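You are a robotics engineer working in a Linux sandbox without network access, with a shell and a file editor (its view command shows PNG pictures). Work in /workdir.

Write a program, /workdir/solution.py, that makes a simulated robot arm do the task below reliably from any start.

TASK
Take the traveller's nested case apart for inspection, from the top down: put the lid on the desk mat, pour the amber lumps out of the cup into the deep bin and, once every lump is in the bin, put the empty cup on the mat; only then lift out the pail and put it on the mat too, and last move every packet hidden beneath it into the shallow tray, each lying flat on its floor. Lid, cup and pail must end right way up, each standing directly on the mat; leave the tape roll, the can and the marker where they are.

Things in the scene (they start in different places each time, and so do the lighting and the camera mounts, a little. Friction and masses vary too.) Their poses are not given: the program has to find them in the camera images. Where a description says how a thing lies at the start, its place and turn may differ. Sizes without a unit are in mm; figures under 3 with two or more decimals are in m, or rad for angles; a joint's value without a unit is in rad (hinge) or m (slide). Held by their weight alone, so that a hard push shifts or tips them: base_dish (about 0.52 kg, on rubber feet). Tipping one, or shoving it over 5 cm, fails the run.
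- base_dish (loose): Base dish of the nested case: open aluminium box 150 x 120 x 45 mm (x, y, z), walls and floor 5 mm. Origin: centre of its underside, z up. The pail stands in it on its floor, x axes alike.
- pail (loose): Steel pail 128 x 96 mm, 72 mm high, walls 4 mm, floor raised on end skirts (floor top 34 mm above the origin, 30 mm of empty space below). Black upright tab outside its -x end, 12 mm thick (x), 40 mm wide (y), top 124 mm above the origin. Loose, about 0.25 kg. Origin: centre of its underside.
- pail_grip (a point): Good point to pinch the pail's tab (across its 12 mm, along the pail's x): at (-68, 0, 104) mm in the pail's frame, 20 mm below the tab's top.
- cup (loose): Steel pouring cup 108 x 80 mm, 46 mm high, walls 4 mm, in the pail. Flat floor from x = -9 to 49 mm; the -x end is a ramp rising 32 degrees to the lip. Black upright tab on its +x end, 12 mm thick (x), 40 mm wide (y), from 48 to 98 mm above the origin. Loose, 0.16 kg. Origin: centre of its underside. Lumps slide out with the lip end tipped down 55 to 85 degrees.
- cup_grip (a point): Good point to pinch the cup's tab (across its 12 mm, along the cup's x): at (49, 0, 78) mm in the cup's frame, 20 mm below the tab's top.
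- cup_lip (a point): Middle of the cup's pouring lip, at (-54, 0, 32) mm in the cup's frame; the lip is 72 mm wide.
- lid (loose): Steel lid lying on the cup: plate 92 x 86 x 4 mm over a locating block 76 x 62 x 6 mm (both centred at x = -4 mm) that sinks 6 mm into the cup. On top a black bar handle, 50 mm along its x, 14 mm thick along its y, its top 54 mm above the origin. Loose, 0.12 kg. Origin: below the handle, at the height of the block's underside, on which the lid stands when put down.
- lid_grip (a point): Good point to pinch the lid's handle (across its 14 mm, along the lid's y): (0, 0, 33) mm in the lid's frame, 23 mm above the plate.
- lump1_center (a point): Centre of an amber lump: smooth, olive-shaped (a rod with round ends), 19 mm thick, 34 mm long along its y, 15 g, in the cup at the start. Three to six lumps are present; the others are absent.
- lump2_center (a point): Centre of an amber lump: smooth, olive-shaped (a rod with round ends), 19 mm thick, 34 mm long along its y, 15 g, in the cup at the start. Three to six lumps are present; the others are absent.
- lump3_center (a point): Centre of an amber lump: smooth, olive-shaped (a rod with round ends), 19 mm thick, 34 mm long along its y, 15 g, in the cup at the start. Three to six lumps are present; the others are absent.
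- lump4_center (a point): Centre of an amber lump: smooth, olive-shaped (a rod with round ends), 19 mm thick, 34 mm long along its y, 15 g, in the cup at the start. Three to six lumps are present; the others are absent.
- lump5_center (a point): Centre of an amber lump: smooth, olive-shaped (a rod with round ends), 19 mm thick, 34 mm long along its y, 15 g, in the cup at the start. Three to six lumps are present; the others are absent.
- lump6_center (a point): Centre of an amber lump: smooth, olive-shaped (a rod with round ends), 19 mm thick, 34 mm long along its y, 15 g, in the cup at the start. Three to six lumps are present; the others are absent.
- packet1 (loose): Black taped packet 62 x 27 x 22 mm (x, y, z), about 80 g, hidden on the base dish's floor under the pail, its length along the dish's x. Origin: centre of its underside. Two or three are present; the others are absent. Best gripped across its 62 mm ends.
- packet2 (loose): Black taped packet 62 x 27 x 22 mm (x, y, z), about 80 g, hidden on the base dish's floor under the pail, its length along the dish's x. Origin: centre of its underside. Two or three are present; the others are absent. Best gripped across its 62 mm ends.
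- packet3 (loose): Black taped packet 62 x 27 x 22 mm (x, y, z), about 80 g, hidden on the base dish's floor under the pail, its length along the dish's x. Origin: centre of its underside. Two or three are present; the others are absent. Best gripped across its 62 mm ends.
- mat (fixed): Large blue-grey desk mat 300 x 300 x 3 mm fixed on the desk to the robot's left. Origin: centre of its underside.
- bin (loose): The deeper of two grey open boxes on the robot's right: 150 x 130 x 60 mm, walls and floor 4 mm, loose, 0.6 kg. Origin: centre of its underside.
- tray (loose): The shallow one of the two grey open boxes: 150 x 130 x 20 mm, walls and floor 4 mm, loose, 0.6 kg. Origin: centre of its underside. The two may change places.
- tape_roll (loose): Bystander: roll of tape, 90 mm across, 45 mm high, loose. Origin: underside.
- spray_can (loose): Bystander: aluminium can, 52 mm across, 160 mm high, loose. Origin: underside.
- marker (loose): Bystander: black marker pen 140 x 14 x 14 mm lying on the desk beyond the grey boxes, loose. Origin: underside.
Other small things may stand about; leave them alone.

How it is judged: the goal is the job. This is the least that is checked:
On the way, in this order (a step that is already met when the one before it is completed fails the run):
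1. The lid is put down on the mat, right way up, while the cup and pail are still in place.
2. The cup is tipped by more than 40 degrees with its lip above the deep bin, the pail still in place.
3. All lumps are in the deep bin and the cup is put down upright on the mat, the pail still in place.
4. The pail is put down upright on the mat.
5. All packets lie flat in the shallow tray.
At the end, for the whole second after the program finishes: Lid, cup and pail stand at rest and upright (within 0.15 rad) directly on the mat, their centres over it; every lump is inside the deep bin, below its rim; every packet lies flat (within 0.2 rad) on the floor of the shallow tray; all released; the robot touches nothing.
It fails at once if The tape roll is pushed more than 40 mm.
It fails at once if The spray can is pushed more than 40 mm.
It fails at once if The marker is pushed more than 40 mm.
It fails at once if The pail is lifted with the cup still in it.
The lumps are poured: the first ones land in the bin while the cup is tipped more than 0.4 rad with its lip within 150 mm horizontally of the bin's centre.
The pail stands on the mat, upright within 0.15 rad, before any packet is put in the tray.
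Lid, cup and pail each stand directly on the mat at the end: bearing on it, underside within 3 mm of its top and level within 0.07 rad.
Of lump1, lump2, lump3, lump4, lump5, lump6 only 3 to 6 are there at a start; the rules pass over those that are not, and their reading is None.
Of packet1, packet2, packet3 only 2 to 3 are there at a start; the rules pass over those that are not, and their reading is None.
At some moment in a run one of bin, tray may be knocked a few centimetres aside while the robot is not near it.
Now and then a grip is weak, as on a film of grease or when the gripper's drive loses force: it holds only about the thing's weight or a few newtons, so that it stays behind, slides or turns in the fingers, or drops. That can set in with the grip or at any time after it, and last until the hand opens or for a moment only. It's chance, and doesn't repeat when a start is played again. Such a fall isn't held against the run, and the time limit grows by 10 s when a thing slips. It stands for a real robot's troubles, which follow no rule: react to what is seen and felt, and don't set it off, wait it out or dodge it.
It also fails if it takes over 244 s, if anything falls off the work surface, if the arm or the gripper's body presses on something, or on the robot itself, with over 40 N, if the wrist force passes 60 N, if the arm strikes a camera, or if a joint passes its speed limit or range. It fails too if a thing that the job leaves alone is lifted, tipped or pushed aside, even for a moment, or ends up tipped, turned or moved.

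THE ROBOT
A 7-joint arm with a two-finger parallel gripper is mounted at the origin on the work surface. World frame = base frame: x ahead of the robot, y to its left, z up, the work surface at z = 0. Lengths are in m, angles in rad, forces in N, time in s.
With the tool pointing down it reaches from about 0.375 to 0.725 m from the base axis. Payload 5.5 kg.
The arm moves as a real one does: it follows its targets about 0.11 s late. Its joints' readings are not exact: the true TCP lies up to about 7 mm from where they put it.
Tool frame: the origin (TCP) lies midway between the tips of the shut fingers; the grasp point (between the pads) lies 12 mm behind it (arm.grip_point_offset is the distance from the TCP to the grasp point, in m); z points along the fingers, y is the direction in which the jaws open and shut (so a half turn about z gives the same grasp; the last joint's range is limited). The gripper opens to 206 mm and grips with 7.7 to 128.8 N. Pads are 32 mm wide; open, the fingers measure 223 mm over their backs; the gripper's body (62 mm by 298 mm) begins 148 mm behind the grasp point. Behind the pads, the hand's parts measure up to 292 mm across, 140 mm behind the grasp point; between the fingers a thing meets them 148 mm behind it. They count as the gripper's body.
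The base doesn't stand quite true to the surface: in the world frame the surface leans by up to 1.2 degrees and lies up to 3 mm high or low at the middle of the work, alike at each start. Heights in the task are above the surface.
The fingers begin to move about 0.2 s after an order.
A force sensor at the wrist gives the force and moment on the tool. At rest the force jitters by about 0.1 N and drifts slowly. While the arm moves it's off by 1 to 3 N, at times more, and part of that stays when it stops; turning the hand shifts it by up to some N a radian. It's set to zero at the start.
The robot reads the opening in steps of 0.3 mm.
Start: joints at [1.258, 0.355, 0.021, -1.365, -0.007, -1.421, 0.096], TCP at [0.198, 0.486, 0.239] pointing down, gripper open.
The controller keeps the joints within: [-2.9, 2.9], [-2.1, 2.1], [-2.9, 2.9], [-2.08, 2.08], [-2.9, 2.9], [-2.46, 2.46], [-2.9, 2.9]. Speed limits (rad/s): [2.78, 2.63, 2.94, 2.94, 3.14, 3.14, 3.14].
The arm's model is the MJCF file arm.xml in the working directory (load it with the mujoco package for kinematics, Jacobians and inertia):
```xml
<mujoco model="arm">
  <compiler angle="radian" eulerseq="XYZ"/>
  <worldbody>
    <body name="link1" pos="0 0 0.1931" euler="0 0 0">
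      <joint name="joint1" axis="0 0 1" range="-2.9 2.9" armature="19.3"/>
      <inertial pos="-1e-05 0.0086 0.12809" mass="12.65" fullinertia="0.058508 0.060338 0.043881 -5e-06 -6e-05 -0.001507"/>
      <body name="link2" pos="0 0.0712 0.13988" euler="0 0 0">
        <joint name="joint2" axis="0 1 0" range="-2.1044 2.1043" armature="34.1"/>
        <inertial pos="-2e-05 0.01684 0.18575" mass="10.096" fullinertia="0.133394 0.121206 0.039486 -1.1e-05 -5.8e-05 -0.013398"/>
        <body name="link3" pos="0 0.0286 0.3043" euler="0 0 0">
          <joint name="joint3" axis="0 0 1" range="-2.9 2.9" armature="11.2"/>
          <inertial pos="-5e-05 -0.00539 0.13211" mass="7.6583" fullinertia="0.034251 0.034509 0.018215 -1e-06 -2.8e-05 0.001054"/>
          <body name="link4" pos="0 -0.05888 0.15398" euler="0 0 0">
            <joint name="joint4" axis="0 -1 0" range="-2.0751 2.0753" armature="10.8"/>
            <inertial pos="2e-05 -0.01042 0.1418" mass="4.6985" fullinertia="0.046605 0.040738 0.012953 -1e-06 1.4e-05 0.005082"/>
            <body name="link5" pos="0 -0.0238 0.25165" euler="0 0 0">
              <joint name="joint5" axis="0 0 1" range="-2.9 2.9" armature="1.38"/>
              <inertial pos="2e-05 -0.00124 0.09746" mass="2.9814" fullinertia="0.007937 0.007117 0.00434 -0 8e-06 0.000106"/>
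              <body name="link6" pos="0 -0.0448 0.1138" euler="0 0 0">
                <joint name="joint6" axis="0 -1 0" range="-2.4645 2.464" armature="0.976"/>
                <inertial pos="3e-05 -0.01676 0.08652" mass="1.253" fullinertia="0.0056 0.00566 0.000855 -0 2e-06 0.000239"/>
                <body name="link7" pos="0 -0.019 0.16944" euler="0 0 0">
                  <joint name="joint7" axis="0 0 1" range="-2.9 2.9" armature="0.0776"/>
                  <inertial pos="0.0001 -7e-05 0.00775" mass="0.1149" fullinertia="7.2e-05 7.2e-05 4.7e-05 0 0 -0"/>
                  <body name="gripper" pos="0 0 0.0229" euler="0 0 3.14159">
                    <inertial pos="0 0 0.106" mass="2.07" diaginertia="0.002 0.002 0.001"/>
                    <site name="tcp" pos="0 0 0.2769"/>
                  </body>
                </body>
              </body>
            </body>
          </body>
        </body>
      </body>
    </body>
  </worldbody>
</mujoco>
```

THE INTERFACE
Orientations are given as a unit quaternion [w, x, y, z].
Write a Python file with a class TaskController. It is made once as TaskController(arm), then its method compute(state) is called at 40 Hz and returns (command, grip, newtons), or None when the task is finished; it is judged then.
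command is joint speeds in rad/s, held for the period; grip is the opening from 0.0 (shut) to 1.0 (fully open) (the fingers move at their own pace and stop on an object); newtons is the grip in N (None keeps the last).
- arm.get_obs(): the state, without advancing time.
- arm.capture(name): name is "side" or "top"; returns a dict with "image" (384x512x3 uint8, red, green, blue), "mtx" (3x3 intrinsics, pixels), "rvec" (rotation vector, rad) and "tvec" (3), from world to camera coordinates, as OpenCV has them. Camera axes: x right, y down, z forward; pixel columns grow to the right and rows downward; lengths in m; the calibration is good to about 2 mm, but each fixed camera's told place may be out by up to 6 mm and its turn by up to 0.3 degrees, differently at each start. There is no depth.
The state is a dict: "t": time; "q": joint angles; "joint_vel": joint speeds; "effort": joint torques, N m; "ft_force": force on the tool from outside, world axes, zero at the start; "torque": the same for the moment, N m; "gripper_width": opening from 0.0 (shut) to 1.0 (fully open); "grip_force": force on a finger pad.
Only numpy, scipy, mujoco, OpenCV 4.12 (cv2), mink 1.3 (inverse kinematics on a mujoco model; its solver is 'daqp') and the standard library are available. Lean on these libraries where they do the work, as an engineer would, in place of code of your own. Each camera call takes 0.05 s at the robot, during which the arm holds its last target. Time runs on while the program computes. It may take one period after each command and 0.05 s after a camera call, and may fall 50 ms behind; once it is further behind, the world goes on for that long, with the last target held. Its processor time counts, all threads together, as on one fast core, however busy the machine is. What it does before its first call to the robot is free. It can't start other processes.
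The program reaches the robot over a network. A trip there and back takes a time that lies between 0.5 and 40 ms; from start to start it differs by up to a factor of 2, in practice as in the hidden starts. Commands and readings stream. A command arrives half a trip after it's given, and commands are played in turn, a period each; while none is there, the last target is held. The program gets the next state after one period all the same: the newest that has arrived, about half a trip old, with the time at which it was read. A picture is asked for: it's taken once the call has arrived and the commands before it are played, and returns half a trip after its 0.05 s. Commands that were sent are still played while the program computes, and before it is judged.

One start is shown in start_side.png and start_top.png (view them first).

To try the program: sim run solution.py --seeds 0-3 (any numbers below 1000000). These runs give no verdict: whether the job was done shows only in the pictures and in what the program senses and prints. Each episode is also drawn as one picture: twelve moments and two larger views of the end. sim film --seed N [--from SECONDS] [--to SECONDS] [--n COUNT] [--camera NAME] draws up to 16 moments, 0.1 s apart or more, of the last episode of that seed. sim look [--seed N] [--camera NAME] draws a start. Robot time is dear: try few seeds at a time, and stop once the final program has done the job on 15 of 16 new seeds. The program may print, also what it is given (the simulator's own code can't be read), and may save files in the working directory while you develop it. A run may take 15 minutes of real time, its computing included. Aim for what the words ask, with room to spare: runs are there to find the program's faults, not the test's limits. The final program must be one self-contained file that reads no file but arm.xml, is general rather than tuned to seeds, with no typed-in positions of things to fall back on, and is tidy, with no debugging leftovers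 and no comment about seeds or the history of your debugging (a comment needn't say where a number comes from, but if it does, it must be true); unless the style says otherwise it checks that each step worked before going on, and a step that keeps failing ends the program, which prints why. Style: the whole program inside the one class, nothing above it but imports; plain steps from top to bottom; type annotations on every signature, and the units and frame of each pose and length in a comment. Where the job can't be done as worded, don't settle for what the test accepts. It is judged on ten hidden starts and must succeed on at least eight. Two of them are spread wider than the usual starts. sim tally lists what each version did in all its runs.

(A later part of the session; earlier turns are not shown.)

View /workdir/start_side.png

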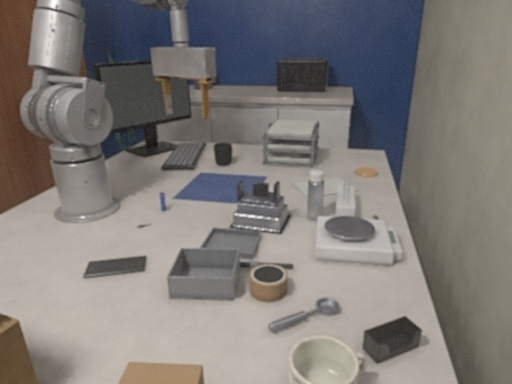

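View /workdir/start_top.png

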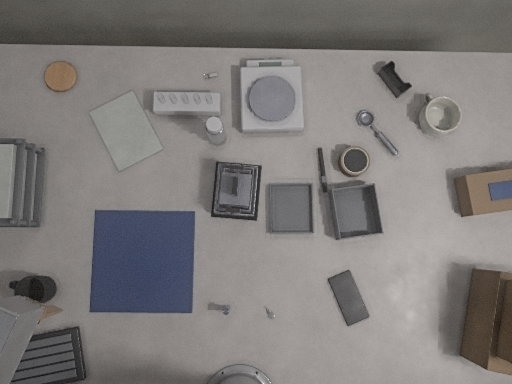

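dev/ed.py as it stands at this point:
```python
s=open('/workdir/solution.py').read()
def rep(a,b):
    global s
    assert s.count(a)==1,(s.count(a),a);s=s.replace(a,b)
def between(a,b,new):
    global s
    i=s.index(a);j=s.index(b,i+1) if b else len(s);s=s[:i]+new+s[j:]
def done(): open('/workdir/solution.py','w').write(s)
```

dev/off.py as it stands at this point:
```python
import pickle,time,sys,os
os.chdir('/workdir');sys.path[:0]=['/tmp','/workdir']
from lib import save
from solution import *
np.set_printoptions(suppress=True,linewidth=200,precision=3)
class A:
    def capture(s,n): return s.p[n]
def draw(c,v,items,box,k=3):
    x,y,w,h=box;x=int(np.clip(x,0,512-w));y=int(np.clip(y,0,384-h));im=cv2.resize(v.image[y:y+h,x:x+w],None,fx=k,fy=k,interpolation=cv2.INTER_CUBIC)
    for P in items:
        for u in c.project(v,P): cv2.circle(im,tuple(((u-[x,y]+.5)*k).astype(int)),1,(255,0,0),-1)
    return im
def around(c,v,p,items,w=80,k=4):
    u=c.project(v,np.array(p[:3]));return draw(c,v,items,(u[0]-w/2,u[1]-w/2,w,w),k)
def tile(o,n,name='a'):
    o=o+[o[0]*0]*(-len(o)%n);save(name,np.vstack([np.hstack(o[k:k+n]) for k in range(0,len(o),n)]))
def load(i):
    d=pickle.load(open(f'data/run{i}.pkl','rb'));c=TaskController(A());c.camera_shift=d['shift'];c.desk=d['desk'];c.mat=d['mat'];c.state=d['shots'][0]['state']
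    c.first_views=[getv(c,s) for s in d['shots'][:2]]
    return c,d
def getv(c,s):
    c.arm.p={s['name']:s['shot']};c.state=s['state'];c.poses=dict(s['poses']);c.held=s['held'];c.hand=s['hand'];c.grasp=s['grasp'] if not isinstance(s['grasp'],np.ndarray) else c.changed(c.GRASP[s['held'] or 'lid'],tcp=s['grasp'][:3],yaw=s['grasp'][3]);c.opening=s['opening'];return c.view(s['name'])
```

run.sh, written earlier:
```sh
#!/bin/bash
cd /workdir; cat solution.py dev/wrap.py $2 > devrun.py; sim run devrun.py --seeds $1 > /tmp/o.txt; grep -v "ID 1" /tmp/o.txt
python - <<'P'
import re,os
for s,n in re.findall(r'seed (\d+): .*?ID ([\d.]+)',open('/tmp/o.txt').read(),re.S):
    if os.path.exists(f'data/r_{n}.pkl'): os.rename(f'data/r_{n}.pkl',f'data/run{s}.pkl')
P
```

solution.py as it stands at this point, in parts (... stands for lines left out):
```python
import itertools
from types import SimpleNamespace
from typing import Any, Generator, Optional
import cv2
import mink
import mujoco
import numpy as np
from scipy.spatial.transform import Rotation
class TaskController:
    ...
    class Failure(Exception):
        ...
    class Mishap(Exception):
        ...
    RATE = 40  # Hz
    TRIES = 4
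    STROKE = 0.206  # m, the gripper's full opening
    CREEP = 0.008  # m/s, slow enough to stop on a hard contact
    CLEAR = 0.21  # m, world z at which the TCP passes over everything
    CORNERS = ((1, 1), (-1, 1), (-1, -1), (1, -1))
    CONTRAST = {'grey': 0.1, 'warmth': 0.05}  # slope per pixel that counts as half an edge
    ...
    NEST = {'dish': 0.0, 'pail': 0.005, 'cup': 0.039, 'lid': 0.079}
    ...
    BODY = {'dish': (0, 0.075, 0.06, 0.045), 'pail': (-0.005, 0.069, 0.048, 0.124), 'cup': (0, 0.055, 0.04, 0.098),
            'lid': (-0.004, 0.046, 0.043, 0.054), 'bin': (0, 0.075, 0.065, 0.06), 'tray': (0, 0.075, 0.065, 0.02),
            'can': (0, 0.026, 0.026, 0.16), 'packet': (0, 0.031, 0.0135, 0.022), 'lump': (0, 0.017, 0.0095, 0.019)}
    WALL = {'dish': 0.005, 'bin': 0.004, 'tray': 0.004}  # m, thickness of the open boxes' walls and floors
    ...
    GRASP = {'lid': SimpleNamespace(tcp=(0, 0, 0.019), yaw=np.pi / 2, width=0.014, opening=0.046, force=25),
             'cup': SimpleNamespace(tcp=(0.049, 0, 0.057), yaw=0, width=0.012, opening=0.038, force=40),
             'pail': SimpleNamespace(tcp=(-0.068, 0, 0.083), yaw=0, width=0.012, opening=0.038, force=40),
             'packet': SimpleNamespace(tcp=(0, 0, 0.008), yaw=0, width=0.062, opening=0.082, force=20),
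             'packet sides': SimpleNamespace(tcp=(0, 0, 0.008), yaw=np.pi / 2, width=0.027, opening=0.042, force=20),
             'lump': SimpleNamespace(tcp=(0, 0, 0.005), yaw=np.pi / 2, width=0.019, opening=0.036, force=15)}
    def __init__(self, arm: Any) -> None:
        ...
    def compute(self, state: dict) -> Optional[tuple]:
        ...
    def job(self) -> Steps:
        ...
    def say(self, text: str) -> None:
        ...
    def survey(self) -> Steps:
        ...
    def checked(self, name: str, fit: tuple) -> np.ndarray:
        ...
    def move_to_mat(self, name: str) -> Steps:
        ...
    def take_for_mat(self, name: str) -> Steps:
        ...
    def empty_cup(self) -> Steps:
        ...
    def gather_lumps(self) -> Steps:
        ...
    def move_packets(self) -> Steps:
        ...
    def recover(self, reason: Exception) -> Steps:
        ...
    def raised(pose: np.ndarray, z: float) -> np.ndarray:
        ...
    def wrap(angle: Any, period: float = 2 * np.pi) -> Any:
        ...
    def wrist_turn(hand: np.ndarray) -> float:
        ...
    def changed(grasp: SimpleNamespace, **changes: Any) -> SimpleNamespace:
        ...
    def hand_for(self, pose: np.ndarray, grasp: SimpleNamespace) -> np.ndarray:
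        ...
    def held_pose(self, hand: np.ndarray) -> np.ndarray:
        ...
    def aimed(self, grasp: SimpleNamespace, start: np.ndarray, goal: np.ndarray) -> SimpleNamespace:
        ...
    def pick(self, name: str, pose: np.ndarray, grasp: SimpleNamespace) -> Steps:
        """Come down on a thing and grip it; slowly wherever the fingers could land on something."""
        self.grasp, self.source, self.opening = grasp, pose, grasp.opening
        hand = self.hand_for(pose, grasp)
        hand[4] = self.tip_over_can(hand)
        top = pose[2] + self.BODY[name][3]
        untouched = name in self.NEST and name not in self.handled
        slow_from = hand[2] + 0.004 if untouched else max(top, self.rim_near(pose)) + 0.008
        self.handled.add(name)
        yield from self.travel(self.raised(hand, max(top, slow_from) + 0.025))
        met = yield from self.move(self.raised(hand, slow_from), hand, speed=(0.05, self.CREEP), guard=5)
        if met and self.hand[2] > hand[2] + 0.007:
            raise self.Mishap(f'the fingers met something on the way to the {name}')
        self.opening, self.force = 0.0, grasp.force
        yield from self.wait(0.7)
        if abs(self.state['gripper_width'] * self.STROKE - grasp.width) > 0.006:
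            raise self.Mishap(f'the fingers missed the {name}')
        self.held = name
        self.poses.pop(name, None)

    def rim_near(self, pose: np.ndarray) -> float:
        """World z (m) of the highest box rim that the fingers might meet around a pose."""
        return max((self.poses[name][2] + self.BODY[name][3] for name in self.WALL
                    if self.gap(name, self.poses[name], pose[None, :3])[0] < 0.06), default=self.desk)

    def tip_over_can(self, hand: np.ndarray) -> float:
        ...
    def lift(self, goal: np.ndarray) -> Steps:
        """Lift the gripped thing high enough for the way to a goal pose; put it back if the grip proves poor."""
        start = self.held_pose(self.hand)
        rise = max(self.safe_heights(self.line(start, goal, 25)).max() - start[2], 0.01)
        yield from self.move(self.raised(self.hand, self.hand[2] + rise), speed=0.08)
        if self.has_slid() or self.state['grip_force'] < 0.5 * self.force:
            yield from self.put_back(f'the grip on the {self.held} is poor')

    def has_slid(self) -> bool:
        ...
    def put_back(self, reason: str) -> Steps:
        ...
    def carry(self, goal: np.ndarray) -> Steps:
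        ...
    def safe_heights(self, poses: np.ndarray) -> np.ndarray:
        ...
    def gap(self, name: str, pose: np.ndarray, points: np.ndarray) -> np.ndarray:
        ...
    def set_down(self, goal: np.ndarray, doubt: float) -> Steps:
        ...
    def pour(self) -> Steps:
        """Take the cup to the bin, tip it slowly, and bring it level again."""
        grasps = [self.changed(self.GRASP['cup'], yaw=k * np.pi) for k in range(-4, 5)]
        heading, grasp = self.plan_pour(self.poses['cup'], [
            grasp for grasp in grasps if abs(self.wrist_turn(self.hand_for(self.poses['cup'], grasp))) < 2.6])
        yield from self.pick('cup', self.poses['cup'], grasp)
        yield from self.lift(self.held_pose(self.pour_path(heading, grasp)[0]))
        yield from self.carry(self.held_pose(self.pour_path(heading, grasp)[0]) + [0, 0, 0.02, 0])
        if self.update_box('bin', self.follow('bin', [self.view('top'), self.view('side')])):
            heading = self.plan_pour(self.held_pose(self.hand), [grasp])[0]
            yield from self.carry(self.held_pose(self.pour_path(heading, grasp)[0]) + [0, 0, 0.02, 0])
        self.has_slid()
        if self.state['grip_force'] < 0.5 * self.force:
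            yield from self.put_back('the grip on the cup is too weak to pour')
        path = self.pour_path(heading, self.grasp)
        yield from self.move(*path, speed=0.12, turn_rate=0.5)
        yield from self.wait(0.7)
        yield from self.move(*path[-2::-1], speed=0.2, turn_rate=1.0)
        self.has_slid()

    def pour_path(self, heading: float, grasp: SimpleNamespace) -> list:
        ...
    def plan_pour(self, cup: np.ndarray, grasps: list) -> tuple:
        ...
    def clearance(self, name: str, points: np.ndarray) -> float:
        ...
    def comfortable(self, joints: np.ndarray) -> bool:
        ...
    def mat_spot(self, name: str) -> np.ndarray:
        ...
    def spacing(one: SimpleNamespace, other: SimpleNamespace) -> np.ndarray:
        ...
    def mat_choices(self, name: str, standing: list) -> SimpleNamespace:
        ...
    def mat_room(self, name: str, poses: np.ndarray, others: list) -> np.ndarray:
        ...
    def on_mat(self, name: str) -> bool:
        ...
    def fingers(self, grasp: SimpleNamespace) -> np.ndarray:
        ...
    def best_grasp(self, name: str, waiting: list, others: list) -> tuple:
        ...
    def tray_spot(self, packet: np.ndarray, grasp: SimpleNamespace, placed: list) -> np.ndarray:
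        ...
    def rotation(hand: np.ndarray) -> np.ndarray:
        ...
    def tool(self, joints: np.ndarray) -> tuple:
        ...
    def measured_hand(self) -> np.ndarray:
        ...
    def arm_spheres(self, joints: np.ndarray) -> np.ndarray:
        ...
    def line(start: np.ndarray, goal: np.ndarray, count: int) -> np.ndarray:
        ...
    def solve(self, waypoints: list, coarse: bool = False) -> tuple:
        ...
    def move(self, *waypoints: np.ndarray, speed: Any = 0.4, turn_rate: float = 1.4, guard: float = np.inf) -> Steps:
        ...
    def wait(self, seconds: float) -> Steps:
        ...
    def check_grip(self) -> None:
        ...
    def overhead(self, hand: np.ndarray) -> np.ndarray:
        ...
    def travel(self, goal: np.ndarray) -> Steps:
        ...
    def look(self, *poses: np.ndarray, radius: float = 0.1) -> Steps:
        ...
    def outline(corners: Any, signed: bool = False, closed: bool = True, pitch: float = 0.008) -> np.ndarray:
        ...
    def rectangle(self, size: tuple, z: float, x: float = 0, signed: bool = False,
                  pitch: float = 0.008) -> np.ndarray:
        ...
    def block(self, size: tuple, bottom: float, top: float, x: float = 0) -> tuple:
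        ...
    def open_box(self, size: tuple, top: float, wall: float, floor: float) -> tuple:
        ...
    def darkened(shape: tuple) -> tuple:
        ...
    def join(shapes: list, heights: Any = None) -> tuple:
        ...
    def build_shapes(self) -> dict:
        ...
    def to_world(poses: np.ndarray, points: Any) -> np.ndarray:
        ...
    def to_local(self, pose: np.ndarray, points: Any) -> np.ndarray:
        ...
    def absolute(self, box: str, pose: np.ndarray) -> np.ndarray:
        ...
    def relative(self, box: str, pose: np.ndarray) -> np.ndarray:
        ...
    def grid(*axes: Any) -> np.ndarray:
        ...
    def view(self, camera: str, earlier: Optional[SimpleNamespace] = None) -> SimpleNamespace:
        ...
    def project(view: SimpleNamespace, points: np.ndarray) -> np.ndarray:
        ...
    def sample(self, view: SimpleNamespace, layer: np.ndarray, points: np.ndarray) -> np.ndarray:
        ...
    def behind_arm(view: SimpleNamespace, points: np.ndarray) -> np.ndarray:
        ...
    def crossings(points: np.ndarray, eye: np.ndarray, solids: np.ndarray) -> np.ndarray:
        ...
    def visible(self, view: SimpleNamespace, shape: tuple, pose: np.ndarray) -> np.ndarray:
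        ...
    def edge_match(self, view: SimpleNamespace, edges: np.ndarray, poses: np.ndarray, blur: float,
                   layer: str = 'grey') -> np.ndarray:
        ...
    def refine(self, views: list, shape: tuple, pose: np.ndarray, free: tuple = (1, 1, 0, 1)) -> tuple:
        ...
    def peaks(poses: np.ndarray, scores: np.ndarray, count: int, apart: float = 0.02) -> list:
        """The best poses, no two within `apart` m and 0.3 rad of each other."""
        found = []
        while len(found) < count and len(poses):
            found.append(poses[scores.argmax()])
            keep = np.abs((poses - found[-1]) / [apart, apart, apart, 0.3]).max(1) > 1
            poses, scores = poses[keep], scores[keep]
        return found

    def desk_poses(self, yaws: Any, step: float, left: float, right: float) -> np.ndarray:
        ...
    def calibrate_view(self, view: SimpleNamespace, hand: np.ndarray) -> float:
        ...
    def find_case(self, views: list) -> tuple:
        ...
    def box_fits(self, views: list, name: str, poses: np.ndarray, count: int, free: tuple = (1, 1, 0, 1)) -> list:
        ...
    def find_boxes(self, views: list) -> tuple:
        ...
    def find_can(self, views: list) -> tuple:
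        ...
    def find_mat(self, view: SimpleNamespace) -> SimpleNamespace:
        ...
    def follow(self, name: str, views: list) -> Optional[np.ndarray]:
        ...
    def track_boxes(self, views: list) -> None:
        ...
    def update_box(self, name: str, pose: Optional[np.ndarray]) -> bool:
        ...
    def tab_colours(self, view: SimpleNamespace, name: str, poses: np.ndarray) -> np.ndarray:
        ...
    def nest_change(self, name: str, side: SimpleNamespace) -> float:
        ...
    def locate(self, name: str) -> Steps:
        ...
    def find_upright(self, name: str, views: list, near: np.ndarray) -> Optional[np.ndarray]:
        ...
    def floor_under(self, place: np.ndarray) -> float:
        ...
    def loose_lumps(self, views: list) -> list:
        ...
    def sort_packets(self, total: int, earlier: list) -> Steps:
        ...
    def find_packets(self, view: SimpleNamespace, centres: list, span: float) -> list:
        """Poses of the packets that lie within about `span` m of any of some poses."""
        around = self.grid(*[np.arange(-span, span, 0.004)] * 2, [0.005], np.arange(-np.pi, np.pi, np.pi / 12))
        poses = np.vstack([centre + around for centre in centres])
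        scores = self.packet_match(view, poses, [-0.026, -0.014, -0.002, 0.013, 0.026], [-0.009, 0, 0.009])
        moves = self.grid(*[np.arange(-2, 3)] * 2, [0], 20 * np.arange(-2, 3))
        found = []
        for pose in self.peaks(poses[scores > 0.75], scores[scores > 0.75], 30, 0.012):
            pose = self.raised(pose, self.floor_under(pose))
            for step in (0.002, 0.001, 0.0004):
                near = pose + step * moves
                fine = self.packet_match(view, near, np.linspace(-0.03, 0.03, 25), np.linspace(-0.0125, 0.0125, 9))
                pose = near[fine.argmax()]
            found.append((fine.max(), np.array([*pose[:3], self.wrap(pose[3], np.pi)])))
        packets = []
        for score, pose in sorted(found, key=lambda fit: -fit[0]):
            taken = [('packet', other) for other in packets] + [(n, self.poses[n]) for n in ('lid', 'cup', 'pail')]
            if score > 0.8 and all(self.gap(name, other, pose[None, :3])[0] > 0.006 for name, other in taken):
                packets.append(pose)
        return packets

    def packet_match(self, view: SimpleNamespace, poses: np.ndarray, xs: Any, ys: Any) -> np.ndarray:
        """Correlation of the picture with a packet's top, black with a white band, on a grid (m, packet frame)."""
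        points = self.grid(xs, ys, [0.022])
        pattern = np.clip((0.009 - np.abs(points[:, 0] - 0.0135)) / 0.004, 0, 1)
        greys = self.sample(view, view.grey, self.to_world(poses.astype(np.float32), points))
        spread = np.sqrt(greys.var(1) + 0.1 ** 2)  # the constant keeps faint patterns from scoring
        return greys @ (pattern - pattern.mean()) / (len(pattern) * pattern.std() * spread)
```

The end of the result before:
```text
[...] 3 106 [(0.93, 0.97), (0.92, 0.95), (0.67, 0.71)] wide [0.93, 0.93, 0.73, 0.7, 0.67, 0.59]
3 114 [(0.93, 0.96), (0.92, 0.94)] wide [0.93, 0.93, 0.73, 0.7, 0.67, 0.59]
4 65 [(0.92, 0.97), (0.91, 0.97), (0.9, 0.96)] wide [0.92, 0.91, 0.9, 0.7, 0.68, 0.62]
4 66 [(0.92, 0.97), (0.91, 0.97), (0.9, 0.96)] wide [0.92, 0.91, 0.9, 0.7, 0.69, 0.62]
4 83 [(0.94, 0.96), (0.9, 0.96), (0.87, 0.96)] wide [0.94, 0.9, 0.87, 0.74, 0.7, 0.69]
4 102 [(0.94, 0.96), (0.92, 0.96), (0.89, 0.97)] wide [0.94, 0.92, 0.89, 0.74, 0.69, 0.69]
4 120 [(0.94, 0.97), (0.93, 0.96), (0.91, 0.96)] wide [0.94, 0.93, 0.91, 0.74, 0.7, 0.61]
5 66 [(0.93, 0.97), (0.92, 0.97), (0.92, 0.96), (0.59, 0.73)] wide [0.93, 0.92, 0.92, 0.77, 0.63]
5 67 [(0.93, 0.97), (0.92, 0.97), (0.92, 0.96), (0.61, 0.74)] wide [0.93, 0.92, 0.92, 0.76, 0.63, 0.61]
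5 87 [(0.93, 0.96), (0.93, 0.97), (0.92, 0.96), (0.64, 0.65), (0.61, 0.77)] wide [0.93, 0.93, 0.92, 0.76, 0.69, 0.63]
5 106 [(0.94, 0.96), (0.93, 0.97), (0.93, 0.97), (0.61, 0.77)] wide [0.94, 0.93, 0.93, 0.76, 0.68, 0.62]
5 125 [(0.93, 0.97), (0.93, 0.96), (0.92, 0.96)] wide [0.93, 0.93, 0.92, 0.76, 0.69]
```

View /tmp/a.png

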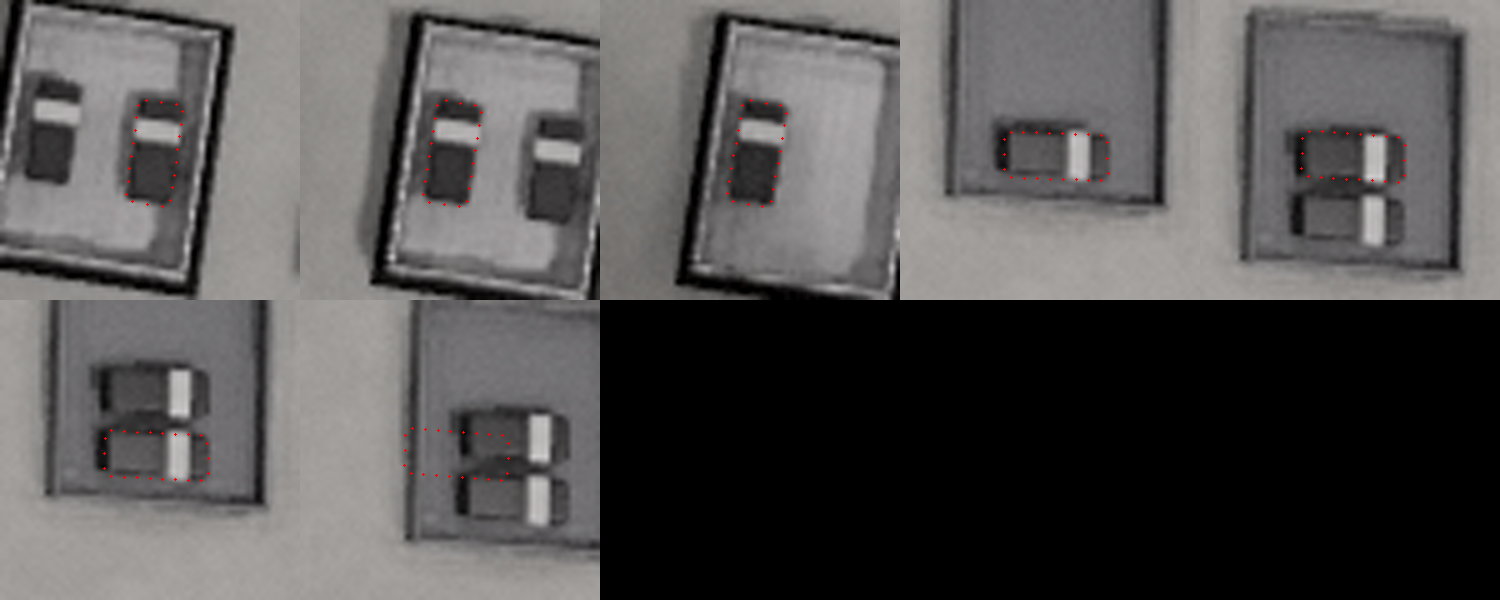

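```bash
cd /workdir; sed -e '/^for i in sys.argv/,$d' dev/t18.py > dev/t19.py; cat >> dev/t19.py <<'P'
R=[]
for i in sys.argv[1:]:
    c,d=load(i)
    for s in d['shots']:
        if s['name']=='top' and s['who']=='look' and all(n in s['poses'] for n in('lid','cup','pail')) and s['poses']['pail'][2]<c.desk+0.02 and np.linalg.norm((s['poses']['pail']-s['poses']['dish'])[:2])>0.05:
            v=getv(c,s)
            w=cands(c,v,list(np.linspace(c.poses['dish'],c.poses['tray'],3)),0.18)
            for a,b,p in w:
                P=c.grid(np.linspace(-.031,.031,63),np.linspace(-.0135,.0135,28),[.022])
                R.append((i,a,c.sample(v,v.grey,c.to_world(p[None].astype(np.float32),P)).reshape(63,28),np.median(v.grey),p))
pickle.dump(R,open('/tmp/R.pkl','wb'))
P
python dev/t19.py 201 100 101 102 103 104 106 107 108 2 3 4 5
cat > /tmp/e.py <<'P'
import pickle,numpy as np
R=pickle.load(open('/tmp/R.pkl','rb'));x=np.linspace(-.031,.031,63);y=np.linspace(-.0135,.0135,28)
T=np.array([r[1]>0.8 for r in R]);print(T.sum(),len(T))
def ncc(g,xm,ym,lin):
    g=g[np.abs(x)<xm][:,np.abs(y)<ym];p=np.clip((0.009-np.abs(x[np.abs(x)<xm]-0.0135))/0.004,0,1)[:,None]+0*g
    if lin: g=np.exp(g)/np.exp(g).mean()
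    return ((g-g.mean())*(p-p.mean())).mean()/p.std()/np.sqrt(g.var()+.01)
def mm(g,ym):
    g=g[:,np.abs(y)<ym];return g[np.abs(x-.0135)<.0035].min()-g[((x>-.027)&(x<.002))|((x>.0245)&(x<.0285))].max()
for n,f in [(f'ncc{a}{b}{l}',lambda g,a=a,b=b,l=l:ncc(g,a,b,l)) for a in(.031,.028) for b in(.013,.0105,.009) for l in(0,1)]+[(f'mm{b}',lambda g,b=b:mm(g,b)) for b in(.0105,.009,.008)]:
    s=np.array([f(r[2]) for r in R]);print(n,np.sort(s[T])[[0,1,2,10]].round(2),np.sort(s[~T])[[-1,-2,-3,-10]].round(2))
P
python /tmp/e.py
```

```text
171 407
ncc0.0310.0130 [0.83 0.84 0.89 0.9 ] [0.8  0.79 0.79 0.78]
ncc0.0310.0131 [0.89 0.89 0.91 0.92] [0.85 0.84 0.84 0.82]
ncc0.0310.01050 [0.84 0.84 0.9  0.91] [0.81 0.8  0.8  0.79]
ncc0.0310.01051 [0.89 0.9  0.92 0.93] [0.86 0.86 0.86 0.82]
ncc0.0310.0090 [0.83 0.84 0.9  0.91] [0.81 0.81 0.8  0.79]
ncc0.0310.0091 [0.89 0.9  0.92 0.93] [0.87 0.86 0.86 0.83]
ncc0.0280.0130 [0.87 0.88 0.9  0.92] [0.84 0.82 0.82 0.81]
ncc0.0280.0131 [0.9  0.9  0.92 0.93] [0.86 0.86 0.86 0.84]
ncc0.0280.01050 [0.88 0.89 0.91 0.93] [0.85 0.83 0.83 0.82]
ncc0.0280.01051 [0.91 0.91 0.92 0.94] [0.88 0.88 0.88 0.85]
ncc0.0280.0090 [0.88 0.89 0.91 0.93] [0.85 0.84 0.83 0.82]
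ncc0.0280.0091 [0.91 0.91 0.92 0.94] [0.89 0.89 0.89 0.86]
mm0.0105 [0.47 0.48 0.49 0.55] [0.36 0.36 0.35 0.31]
mm0.009 [0.49 0.51 0.53 0.57] [0.47 0.46 0.44 0.32]
mm0.008 [0.49 0.51 0.53 0.59] [0.48 0.47 0.47 0.33]
```

```bash
cd /workdir; sed -e '/^for i in sys.argv/,$d' dev/t18.py > dev/t20.py; cat >> dev/t20.py <<'P'
R=[]
xs,ys=np.linspace(-0.03, 0.03, 25), np.linspace(-0.0125, 0.0125, 9)
for i in sys.argv[1:]:
    c,d=load(i);seen=[]
    for s in d['shots']:
        if s['name']=='top' and s['who']=='look' and all(n in s['poses'] for n in('lid','cup','pail')) and s['poses']['pail'][2]<c.desk+0.02 and np.linalg.norm((s['poses']['pail']-s['poses']['dish'])[:2])>0.05:
            v=getv(c,s)
            w=cands(c,v,list(np.linspace(c.poses['dish'],c.poses['tray'],3)),0.18)
            for a,b,p in w:
                if 0.69<a<0.8 and all(np.linalg.norm((p-q)[:2])>0.01 for q in seen):
                    seen.append(p)
                    f=c.packet_match(c.first_views[0],p[None],xs,ys)[0]
                    g=min(c.gap(n,c.poses[n],c.to_world(p,c.rectangle((58,22),0)[:,:3])).max() for n in('dish','tray'))
                    im=around(c,v,p+[0,0,.022,0],[c.to_world(p,c.rectangle((62,27),22)[:,:3])],50,4);cv2.putText(im,f'{i} {a:.2f} {f:.2f} {g*1000:.0f}',(2,14),0,.5,(255,255,0));R.append((a,im))
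tile([r[1] for r in sorted(R,key=lambda r:-r[0])][:32],8)
P
python dev/t20.py 201 100 101 102 103 104 106 107 108 2 3 4 5
```

View /tmp/a.png

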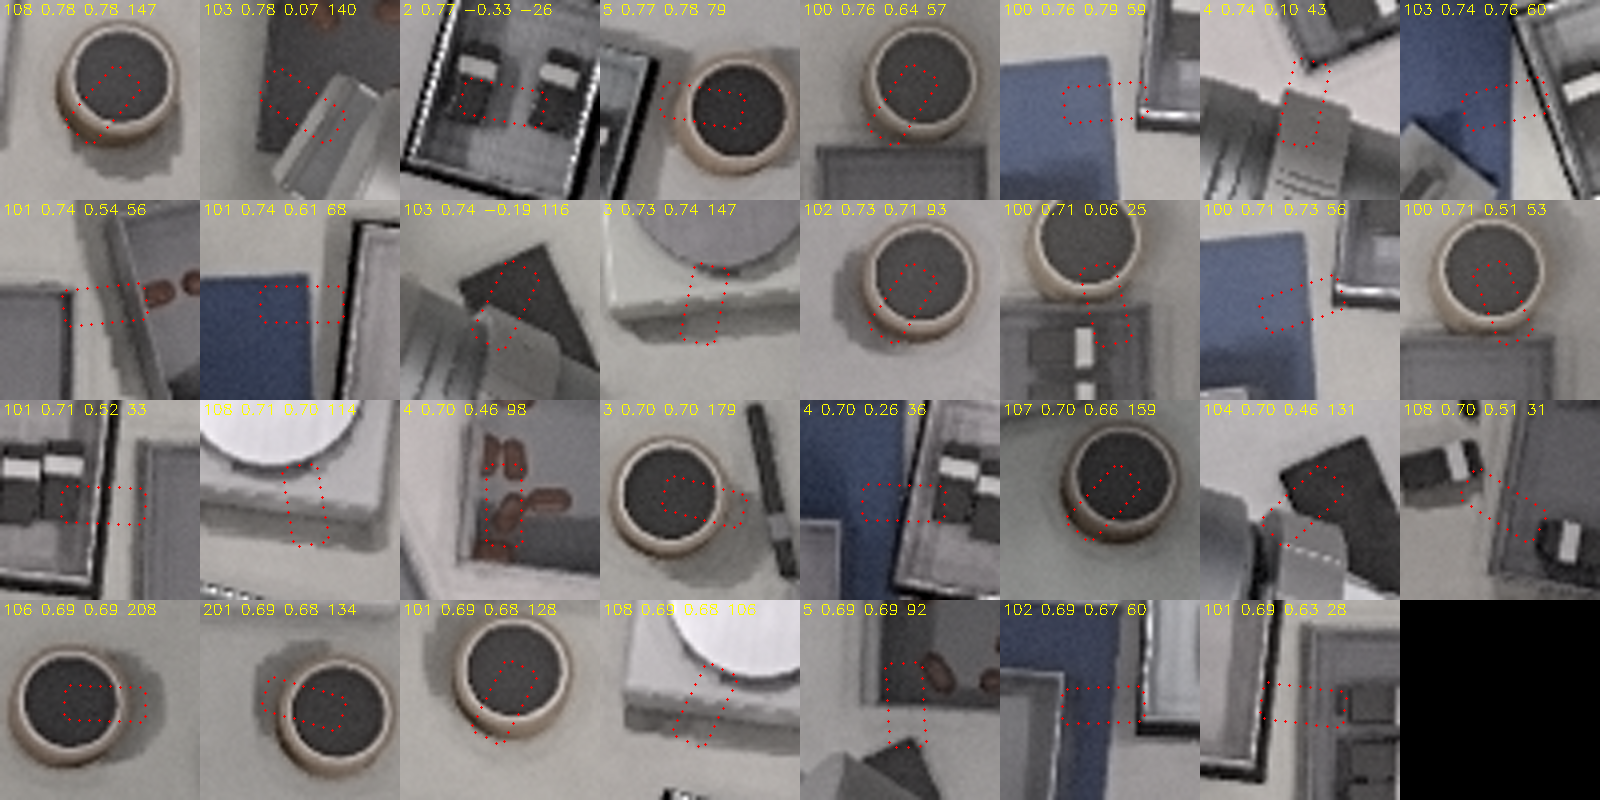

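```bash
cd /workdir/dev && python - <<'P'
from ed import *
between("        found = []\n        for pose in self.peaks(poses[scores > 0.75]","    def packet_match",'''        xs, ys = np.linspace(-0.03, 0.03, 25), np.linspace(-0.0125, 0.0125, 9)
        found = []
        for pose in self.peaks(poses[scores > 0.75], scores[scores > 0.75], 30, 0.012):
            pose = self.raised(pose, self.floor_under(pose))
            for step in (0.002, 0.001, 0.0004):
                near = pose + step * moves
                fine = self.packet_match(view, near, xs, ys)
                pose = near[fine.argmax()]
            found.append((fine.max(), pose))
        packets = []
        for score, pose in sorted(found, key=lambda fit: -fit[0]):
            core = self.to_world(pose, self.grid(np.linspace(-0.026, 0.026, 5), [-0.008, 0.008], [0]))
            taken = [('packet', other) for other in packets] + [(n, self.poses[n]) for n in ('lid', 'cup', 'pail')]
            free = all(self.gap(name, other, core).min() > 0 for name, other in taken)
            boxed = any(self.gap(box, self.poses[box], core).max() < -self.WALL[box] for box in ('dish', 'tray'))
            new = self.packet_match(self.first_views[0], pose[None], xs, ys)[0] < 0.55
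            if free and (score > 0.72 if boxed else score > 0.82 and new):  # outside, other things may look alike
                packets.append(np.array([*pose[:3], self.wrap(pose[3], np.pi)]))
        return packets

''')
done()
P
cd /workdir; cat > dev/t21.py <<'P'
from off import *
for i in sys.argv[1:]:
    c,d=load(i);r=[]
    for s in d['shots']:
        if s['name']=='top' and s['who']=='look' and all(n in s['poses'] for n in('lid','cup','pail')) and s['poses']['pail'][2]<c.desk+0.02 and np.linalg.norm((s['poses']['pail']-s['poses']['dish'])[:2])>0.05:
            v=getv(c,s)
            r.append((len(c.find_packets(v,[c.poses['dish'],c.poses['tray']],0.06)),len(c.find_packets(v,list(np.linspace(c.poses['dish'],c.poses['tray'],3)),0.18))))
    print(i,r)
P
python dev/t21.py 201 100 101 102 103 104 106 107 108 2 3 4 5
```

```text
201 [(2, 2), (2, 2), (2, 2)]
100 [(3, 3), (3, 3), (3, 3), (3, 3), (3, 3)]
101 [(3, 3), (3, 3), (3, 3), (3, 3), (3, 3)]
102 [(3, 3), (3, 3), (3, 3), (3, 3), (3, 3)]
103 [(3, 3), (3, 3), (2, 3), (1, 2), (1, 2), (2, 2)]
104 [(3, 3), (3, 3), (3, 3), (3, 3), (3, 3)]
106 [(3, 3), (3, 3), (3, 3), (3, 3), (3, 3)]
107 [(2, 2), (2, 2), (2, 2), (2, 2)]
108 [(2, 2), (2, 2), (1, 2), (0, 2), (1, 2), (2, 2)]
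2 [(3, 3), (3, 3), (3, 3), (3, 3), (3, 3)]
3 [(2, 2), (2, 2), (2, 2), (2, 2), (2, 2)]
4 [(3, 3), (3, 3), (3, 3), (3, 3), (3, 3)]
5 [(3, 3), (3, 3), (3, 3), (3, 3), (3, 3)]
```

```bash
cd /workdir; python - <<'P'
import pickle,numpy as np,itertools
for i in [201,100,101,102,103,104,106,107,108,109,110,2,3,4,5]:
    d=pickle.load(open(f'data/run{i}.pkl','rb'));o=[]
    for h,g in itertools.groupby(d['log'],lambda l:l['held']):
        g=list(g)
        if h:
            r=np.array([l['grip_force']/l['force'] for l in g]);w=r<0.5
            o.append(f"{h[:3]} {r[0]:.2f}/{r.min():.2f}"+(f"[{np.argmax(w)/40:.1f}s+{w.sum()/40:.1f}]" if w.any() else ''))
    print(i,' '.join(o))
P
```

```text
201 lid 0.25/0.00[0.0s+0.8] lid 1.00/1.00 cup 1.00/1.00 pai 1.00/0.99 pac 1.00/1.00 pac 1.00/1.00
100 lid 1.00/1.00 cup 0.52/0.52 pai 1.00/0.99 pac 1.00/1.00 pac 0.99/0.99 pac 1.00/0.99
101 lid 1.00/0.00[2.8s+0.3] cup 1.00/1.00 pai 1.00/0.99 pac 1.00/0.00[2.6s+0.3] pac 1.00/0.00[2.7s+0.3] pac 1.00/1.00
102 lid 1.00/1.00 cup 1.00/1.00 pai 1.00/0.99 pac 1.00/0.99 pac 1.00/1.00 pac 1.00/1.00
103 lid 1.00/0.00[2.6s+0.3] cup 1.00/1.00 pai 1.00/1.00 pac 1.00/0.00[2.5s+0.3] pac 1.00/0.00[2.2s+0.3] pac 1.00/1.00 pac 1.00/1.00
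104 lid 1.00/1.00 cup 1.00/1.00 pai 1.00/0.99 pac 1.00/1.00 pac 1.00/1.00 pac 1.00/1.00
106 lid 1.00/0.99 cup 1.00/1.00 pai 1.00/0.99 pac 1.00/1.00 pac 0.99/0.99 pac 1.00/0.99
107 lid 1.00/1.00 cup 1.00/1.00 pai 1.00/0.99 pac 1.00/0.99 pac 1.00/1.00
108 lid 1.00/0.00[2.6s+0.3] lid 0.99/0.98 cup 1.00/1.00 pai 1.00/0.99 pac 1.00/0.00[2.1s+0.3] pac 1.00/0.00[2.8s+0.3] pac 1.00/1.00 pac 1.00/1.00
109 lid 1.00/0.00[1.9s+0.3]
110 lid 0.15/0.00[0.0s+0.8] lid 1.00/1.00 cup 1.00/0.00[3.0s+0.3]
2 lid 1.00/1.00 cup 1.00/1.00 pai 1.00/0.99 pac 1.00/0.97 pac 1.00/0.98 pac 1.00/0.97
3 lid 1.00/1.00 cup 0.11/0.09[0.0s+0.4] pai 1.00/0.99 pac 1.00/0.99 pac 1.00/0.99
4 lid 1.00/1.00 cup 1.00/0.96 pai 1.00/0.99 pac 1.00/0.74 pac 1.00/0.97 pac 1.00/0.97
5 lid 1.00/1.00 cup 1.00/1.00 pai 1.00/0.99 pac 1.00/0.98 pac 1.00/1.00 pac 1.00/1.00
```

```bash
cd /workdir/dev && python - <<'P'
from ed import *
rep("""            raise self.Mishap(f'the fingers missed the {name}')
""","""            raise self.Mishap(f'the fingers missed the {name}')
        if self.grip_weak():
            raise self.Mishap(f'the grip on the {name} is weak')
""")
rep("""        yield from self.move(self.raised(self.hand, self.hand[2] + rise), speed=0.08)
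        if self.has_slid() or self.state['grip_force'] < 0.5 * self.force:
            yield from self.put_back(f'the grip on the {self.held} is poor')
""","""        for target in self.move(self.raised(self.hand, self.hand[2] + rise), speed=0.08):
            yield target
            if self.grip_weak():
                yield from self.put_back(f'the grip on the {self.held} has weakened')
        if self.has_slid():
            yield from self.put_back(f'the grip on the {self.held} is poor')

    def grip_weak(self) -> bool:
        \"\"\"Whether the pads press with less than half the force that was ordered.\"\"\"
        return self.state['grip_force'] < 0.5 * self.force
""")
rep("""        if self.state['grip_force'] < 0.5 * self.force:
            yield from self.put_back('the grip on the cup is too""","""        if self.grip_weak():
            yield from self.put_back('the grip on the cup is too""")
done()
P
cat drop.py d2.py; cat > d3.py <<'P'
Rec=TaskController
class TaskController(Rec):
    n={}
    def compute(s,state):
        h=s.held
        if h in('cup','pail') and not getattr(s,'inj',None):
            k=s.n.get(h,0);up=s.held_pose(s.hand)[2]-s.source[2]
            if k==0 and up>0.02: s.inj=(h,'weak');s.n[h]=1;print('INJECT weak',h)
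            if k==1 and up>0.03: s.inj=(h,'drop');s.n[h]=2;print('INJECT drop',h);s.t0=state['t']
        inj=getattr(s,'inj',None)
        if inj and s.held is None: s.inj=inj=None
        if inj and inj[1]=='weak': state=dict(state,grip_force=3.0)
        if inj and inj[1]=='drop' and state['t']>s.t0+0.4: state=dict(state,gripper_width=0.0)
        r=super().compute(state)
        if r and inj and inj[1]=='drop': r=(r[0],0.09,r[2])
        return r
P
cd ..; dev/run.sh 114-115 dev/d3.py
```

```text

Rec=TaskController
class TaskController(Rec):
    """Dev only: lets go of things on purpose."""
    def __init__(s,arm):
        super().__init__(arm);r=np.random.default_rng()
        s.plan=PLAN(r);s.since=None;s.until=-1
    def carry(s,goal):
        s.since=s.state['t'];yield from super().carry(goal);s.since=None
    def recover(s,reason):
        s.since=None;yield from super().recover(reason)
    def compute(s,state):
        r=super().compute(state)
        if r and s.held in s.plan and s.plan[s.held] and s.since and state['t']-s.since>s.plan[s.held][0]:
            print('INJECT',s.held,round(state['t'],1),s.held_pose(s.measured_hand()).round(3));s.plan[s.held].pop(0);s.until=state['t']+.2;s.since=None
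        if r and state['t']<s.until: return r[0],(s.grasp.width+.004)/.206,r[2]
        return r

Rec=TaskController
class TaskController(Rec):
    """Dev only: lets go of things on purpose."""
    def __init__(s,arm):
        super().__init__(arm);r=np.random.default_rng()
        s.plan=PLAN(r);s.since=None;s.until=-1
    def carry(s,goal):
        s.since=s.state['t'];yield from super().carry(goal);s.since=None
    def recover(s,reason):
        s.since=None;yield from super().recover(reason)
    def compute(s,state):
        r=super().compute(state)
        if r and s.held in s.plan and s.plan[s.held] and s.since and state['t']-s.since>s.plan[s.held][0]:
            print('INJECT',s.held,round(state['t'],1),s.held_pose(s.measured_hand()).round(3));s.plan[s.held].pop(0);s.until=state['t']+.2;s.since=None
        if r and state['t']<s.until: return r[0],(s.grasp.width+.004)/.206,r[2]
        return r
PLAN=lambda r:{'pail':[r.uniform(0.1,1.1)],'cup':[r.uniform(.1,1.3)]}
seed 114: ran (193.08 s, 6.43 s of it while the program computed)
  peaks (forces smoothed over 0.04 s; joint_speed as a share of its limit): {'wrist_N': 15.4, 'joint_speed': 0.54}
  printed:
      21.8 s  the bin has been knocked 64 mm aside
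      21.8 s  the lid stands on the mat
    INJECT weak cup
      32.0 s  the grip on the cup has weakened; looking again
    INJECT drop cup
      47.4 s  the cup slipped out; looking again
      88.2 s  the lumps are in the bin and the cup stands on the mat
    INJECT weak pail
      97.8 s  the grip on the pail has weakened; looking again
     111.6 s  the grip on the pail is weak; looking again
    INJECT drop pail
     126.5 s  the pail slipped out; looking again
     151.9 s  the pail stands on the mat
     152.9 s  0 of 2 packets lie in the tray
     172.2 s  1 of 2 packets lie in the tray
     190.8 s  2 of 2 packets lie in the tray
     190.8 s  done
seed 115: ran (202.51 s, 6.89 s of it while the program computed)
  peaks (forces smoothed over 0.04 s; joint_speed as a share of its limit): {'wrist_N': 24.26, 'joint_speed': 0.54}
  printed:
      20.8 s  the lid stands on the mat
    INJECT weak cup
      30.0 s  the grip on the cup has weakened; looking again
      34.1 s  the bin has been knocked 34 mm aside
    INJECT drop cup
      46.4 s  the cup slipped out; looking again
      83.7 s  the lumps are in the bin and the cup stands on the mat
    INJECT weak pail
      93.2 s  the grip on the pail has weakened; looking again
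    INJECT drop pail
     108.1 s  the pail slipped out; looking again
     134.7 s  the pail stands on the mat
     135.8 s  0 of 3 packets lie in the tray
     155.5 s  1 of 3 packets lie in the tray
     178.1 s  2 of 3 packets lie in the tray
     200.1 s  3 of 3 packets lie in the tray
     200.1 s  done
seed 114 drawn, picture: /workdir/pics/film_80_114.png
seed 115 drawn, picture: /workdir/pics/film_80_115.png
2 run
```

```bash
cd /workdir/dev && python - <<'P'
from ed import *
between("        self.opening, self.force = 0.0, grasp.force\n","    def rim_near",'''        yield from self.grip(name)
        self.held = name
        self.poses.pop(name, None)

    def grip(self, name: str) -> Steps:
        """Close the fingers on a thing, and take a new hold if the pads are felt to press too weakly."""
        for _ in range(self.TRIES):
            self.opening, self.force = 0.0, self.grasp.force
            yield from self.wait(0.7)
            if abs(self.state['gripper_width'] * self.STROKE - self.grasp.width) > 0.006:
                raise self.Mishap(f'the fingers missed the {name}')
            if not self.grip_weak():
                return
            self.say(f'the grip on the {name} is weak; taking a new hold')
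            self.opening = self.grasp.opening
            yield from self.wait(0.6)
        raise self.Failure(f'the grip on the {name} stays weak')

    def grip_weak(self) -> bool:
        """Whether the pads press with less than half the force that was ordered."""
        return self.state['grip_force'] < 0.5 * self.force

''')
rep('''is poor')

    def grip_weak(self) -> bool:
        """Whether the pads press with less than half the force that was ordered."""
        return self.state['grip_force'] < 0.5 * self.force
''',"is poor')\n")
rep("TRIES = 4","TRIES = 5")
done()
P
cd ..; cp solution.py dev/final_b.py; sim run solution.py --seeds 210-217
```

```text
seed 210: ran (112.15 s, 7.64 s of it while the program computed)
  peaks (forces smoothed over 0.04 s; joint_speed as a share of its limit): {'wrist_N': 18.16, 'joint_speed': 0.57}
  printed:
      23.0 s  the lid stands on the mat
      44.2 s  the bin has been knocked 58 mm aside
      53.4 s  the lumps are in the bin and the cup stands on the mat
      70.0 s  the pail stands on the mat
      71.1 s  0 of 2 packets lie in the tray
      90.4 s  1 of 2 packets lie in the tray
     110.4 s  2 of 2 packets lie in the tray
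     110.4 s  done
seed 211: ran (111.51 s, 6.37 s of it while the program computed)
  peaks (forces smoothed over 0.04 s; joint_speed as a share of its limit): {'wrist_N': 14.58, 'joint_speed': 0.51}
  printed:
      23.9 s  the lid stands on the mat
      52.9 s  the tray has been knocked 34 mm aside
      54.1 s  the lumps are in the bin and the cup stands on the mat
      69.8 s  the pail stands on the mat
      71.0 s  0 of 2 packets lie in the tray
      90.5 s  1 of 2 packets lie in the tray
     109.7 s  2 of 2 packets lie in the tray
     109.7 s  done
seed 212: ran (114.6 s, 7.54 s of it while the program computed)
  peaks (forces smoothed over 0.04 s; joint_speed as a share of its limit): {'wrist_N': 13.43, 'joint_speed': 0.53}
  printed:
      25.2 s  the lid stands on the mat
      56.8 s  the lumps are in the bin and the cup stands on the mat
      72.8 s  the pail stands on the mat
      73.8 s  0 of 2 packets lie in the tray
      93.8 s  1 of 2 packets lie in the tray
     112.8 s  2 of 2 packets lie in the tray
     112.8 s  done
seed 213: ran (114.94 s, 6.65 s of it while the program computed)
  peaks (forces smoothed over 0.04 s; joint_speed as a share of its limit): {'wrist_N': 15.31, 'joint_speed': 0.55}
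  printed:
      25.6 s  the lid stands on the mat
      53.8 s  the lumps are in the bin and the cup stands on the mat
      70.4 s  the pail stands on the mat
      71.4 s  0 of 2 packets lie in the tray
      92.2 s  1 of 2 packets lie in the tray
     113.4 s  2 of 2 packets lie in the tray
     113.4 s  done
seed 214: ran (132.37 s, 5.92 s of it while the program computed)
  peaks (forces smoothed over 0.04 s; joint_speed as a share of its limit): {'wrist_N': 12.86, 'joint_speed': 0.56}
  printed:
      23.1 s  the tray has been knocked 33 mm aside
      23.1 s  the lid stands on the mat
      51.4 s  the lumps are in the bin and the cup stands on the mat
      67.4 s  the pail stands on the mat
      68.5 s  0 of 3 packets lie in the tray
      89.5 s  1 of 3 packets lie in the tray
     110.1 s  2 of 3 packets lie in the tray
     130.5 s  3 of 3 packets lie in the tray
     130.5 s  done
seed 215: ran (128.22 s, 6.39 s of it while the program computed)
  peaks (forces smoothed over 0.04 s; joint_speed as a share of its limit): {'wrist_N': 15.45, 'joint_speed': 0.55}
  printed:
      22.4 s  the lid stands on the mat
      50.6 s  the lumps are in the bin and the cup stands on the mat
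      66.2 s  the pail stands on the mat
      67.4 s  the bin has been knocked 49 mm aside
      67.4 s  0 of 3 packets lie in the tray
      86.9 s  1 of 3 packets lie in the tray
     106.8 s  2 of 3 packets lie in the tray
     126.3 s  3 of 3 packets lie in the tray
     126.3 s  done
seed 216: ran (130.77 s, 5.52 s of it while the program computed)
  peaks (forces smoothed over 0.04 s; joint_speed as a share of its limit): {'wrist_N': 12.99, 'joint_speed': 0.51}
  printed:
      22.2 s  the tray has been knocked 43 mm aside
      22.2 s  the lid stands on the mat
      53.2 s  the lumps are in the bin and the cup stands on the mat
      70.0 s  the pail stands on the mat
      71.0 s  0 of 3 packets lie in the tray
      91.0 s  1 of 3 packets lie in the tray
     109.9 s  2 of 3 packets lie in the tray
     128.6 s  3 of 3 packets lie in the tray
     128.6 s  done
seed 217: ran (113.66 s, 3.92 s of it while the program computed)
  peaks (forces smoothed over 0.04 s; joint_speed as a share of its limit): {'wrist_N': 16.27, 'joint_speed': 0.51}
  printed:
      23.4 s  the bin has been knocked 40 mm aside
      23.4 s  the lid stands on the mat
      56.4 s  the lumps are in the bin and the cup stands on the mat
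      72.8 s  the pail stands on the mat
      73.8 s  0 of 2 packets lie in the tray
      91.9 s  1 of 2 packets lie in the tray
     111.8 s  2 of 2 packets lie in the tray
     111.8 s  done
seed 210 drawn, picture: /workdir/pics/film_88_210.png
seed 211 drawn, picture: /workdir/pics/film_88_211.png
seed 212 drawn, picture: /workdir/pics/film_88_212.png
seed 213 drawn, picture: /workdir/pics/film_88_213.png
seed 214 drawn, picture: /workdir/pics/film_88_214.png
seed 215 drawn, picture: /workdir/pics/film_88_215.png
seed 216 drawn, picture: /workdir/pics/film_88_216.png
seed 217 drawn, picture: /workdir/pics/film_88_217.png
8 run
```

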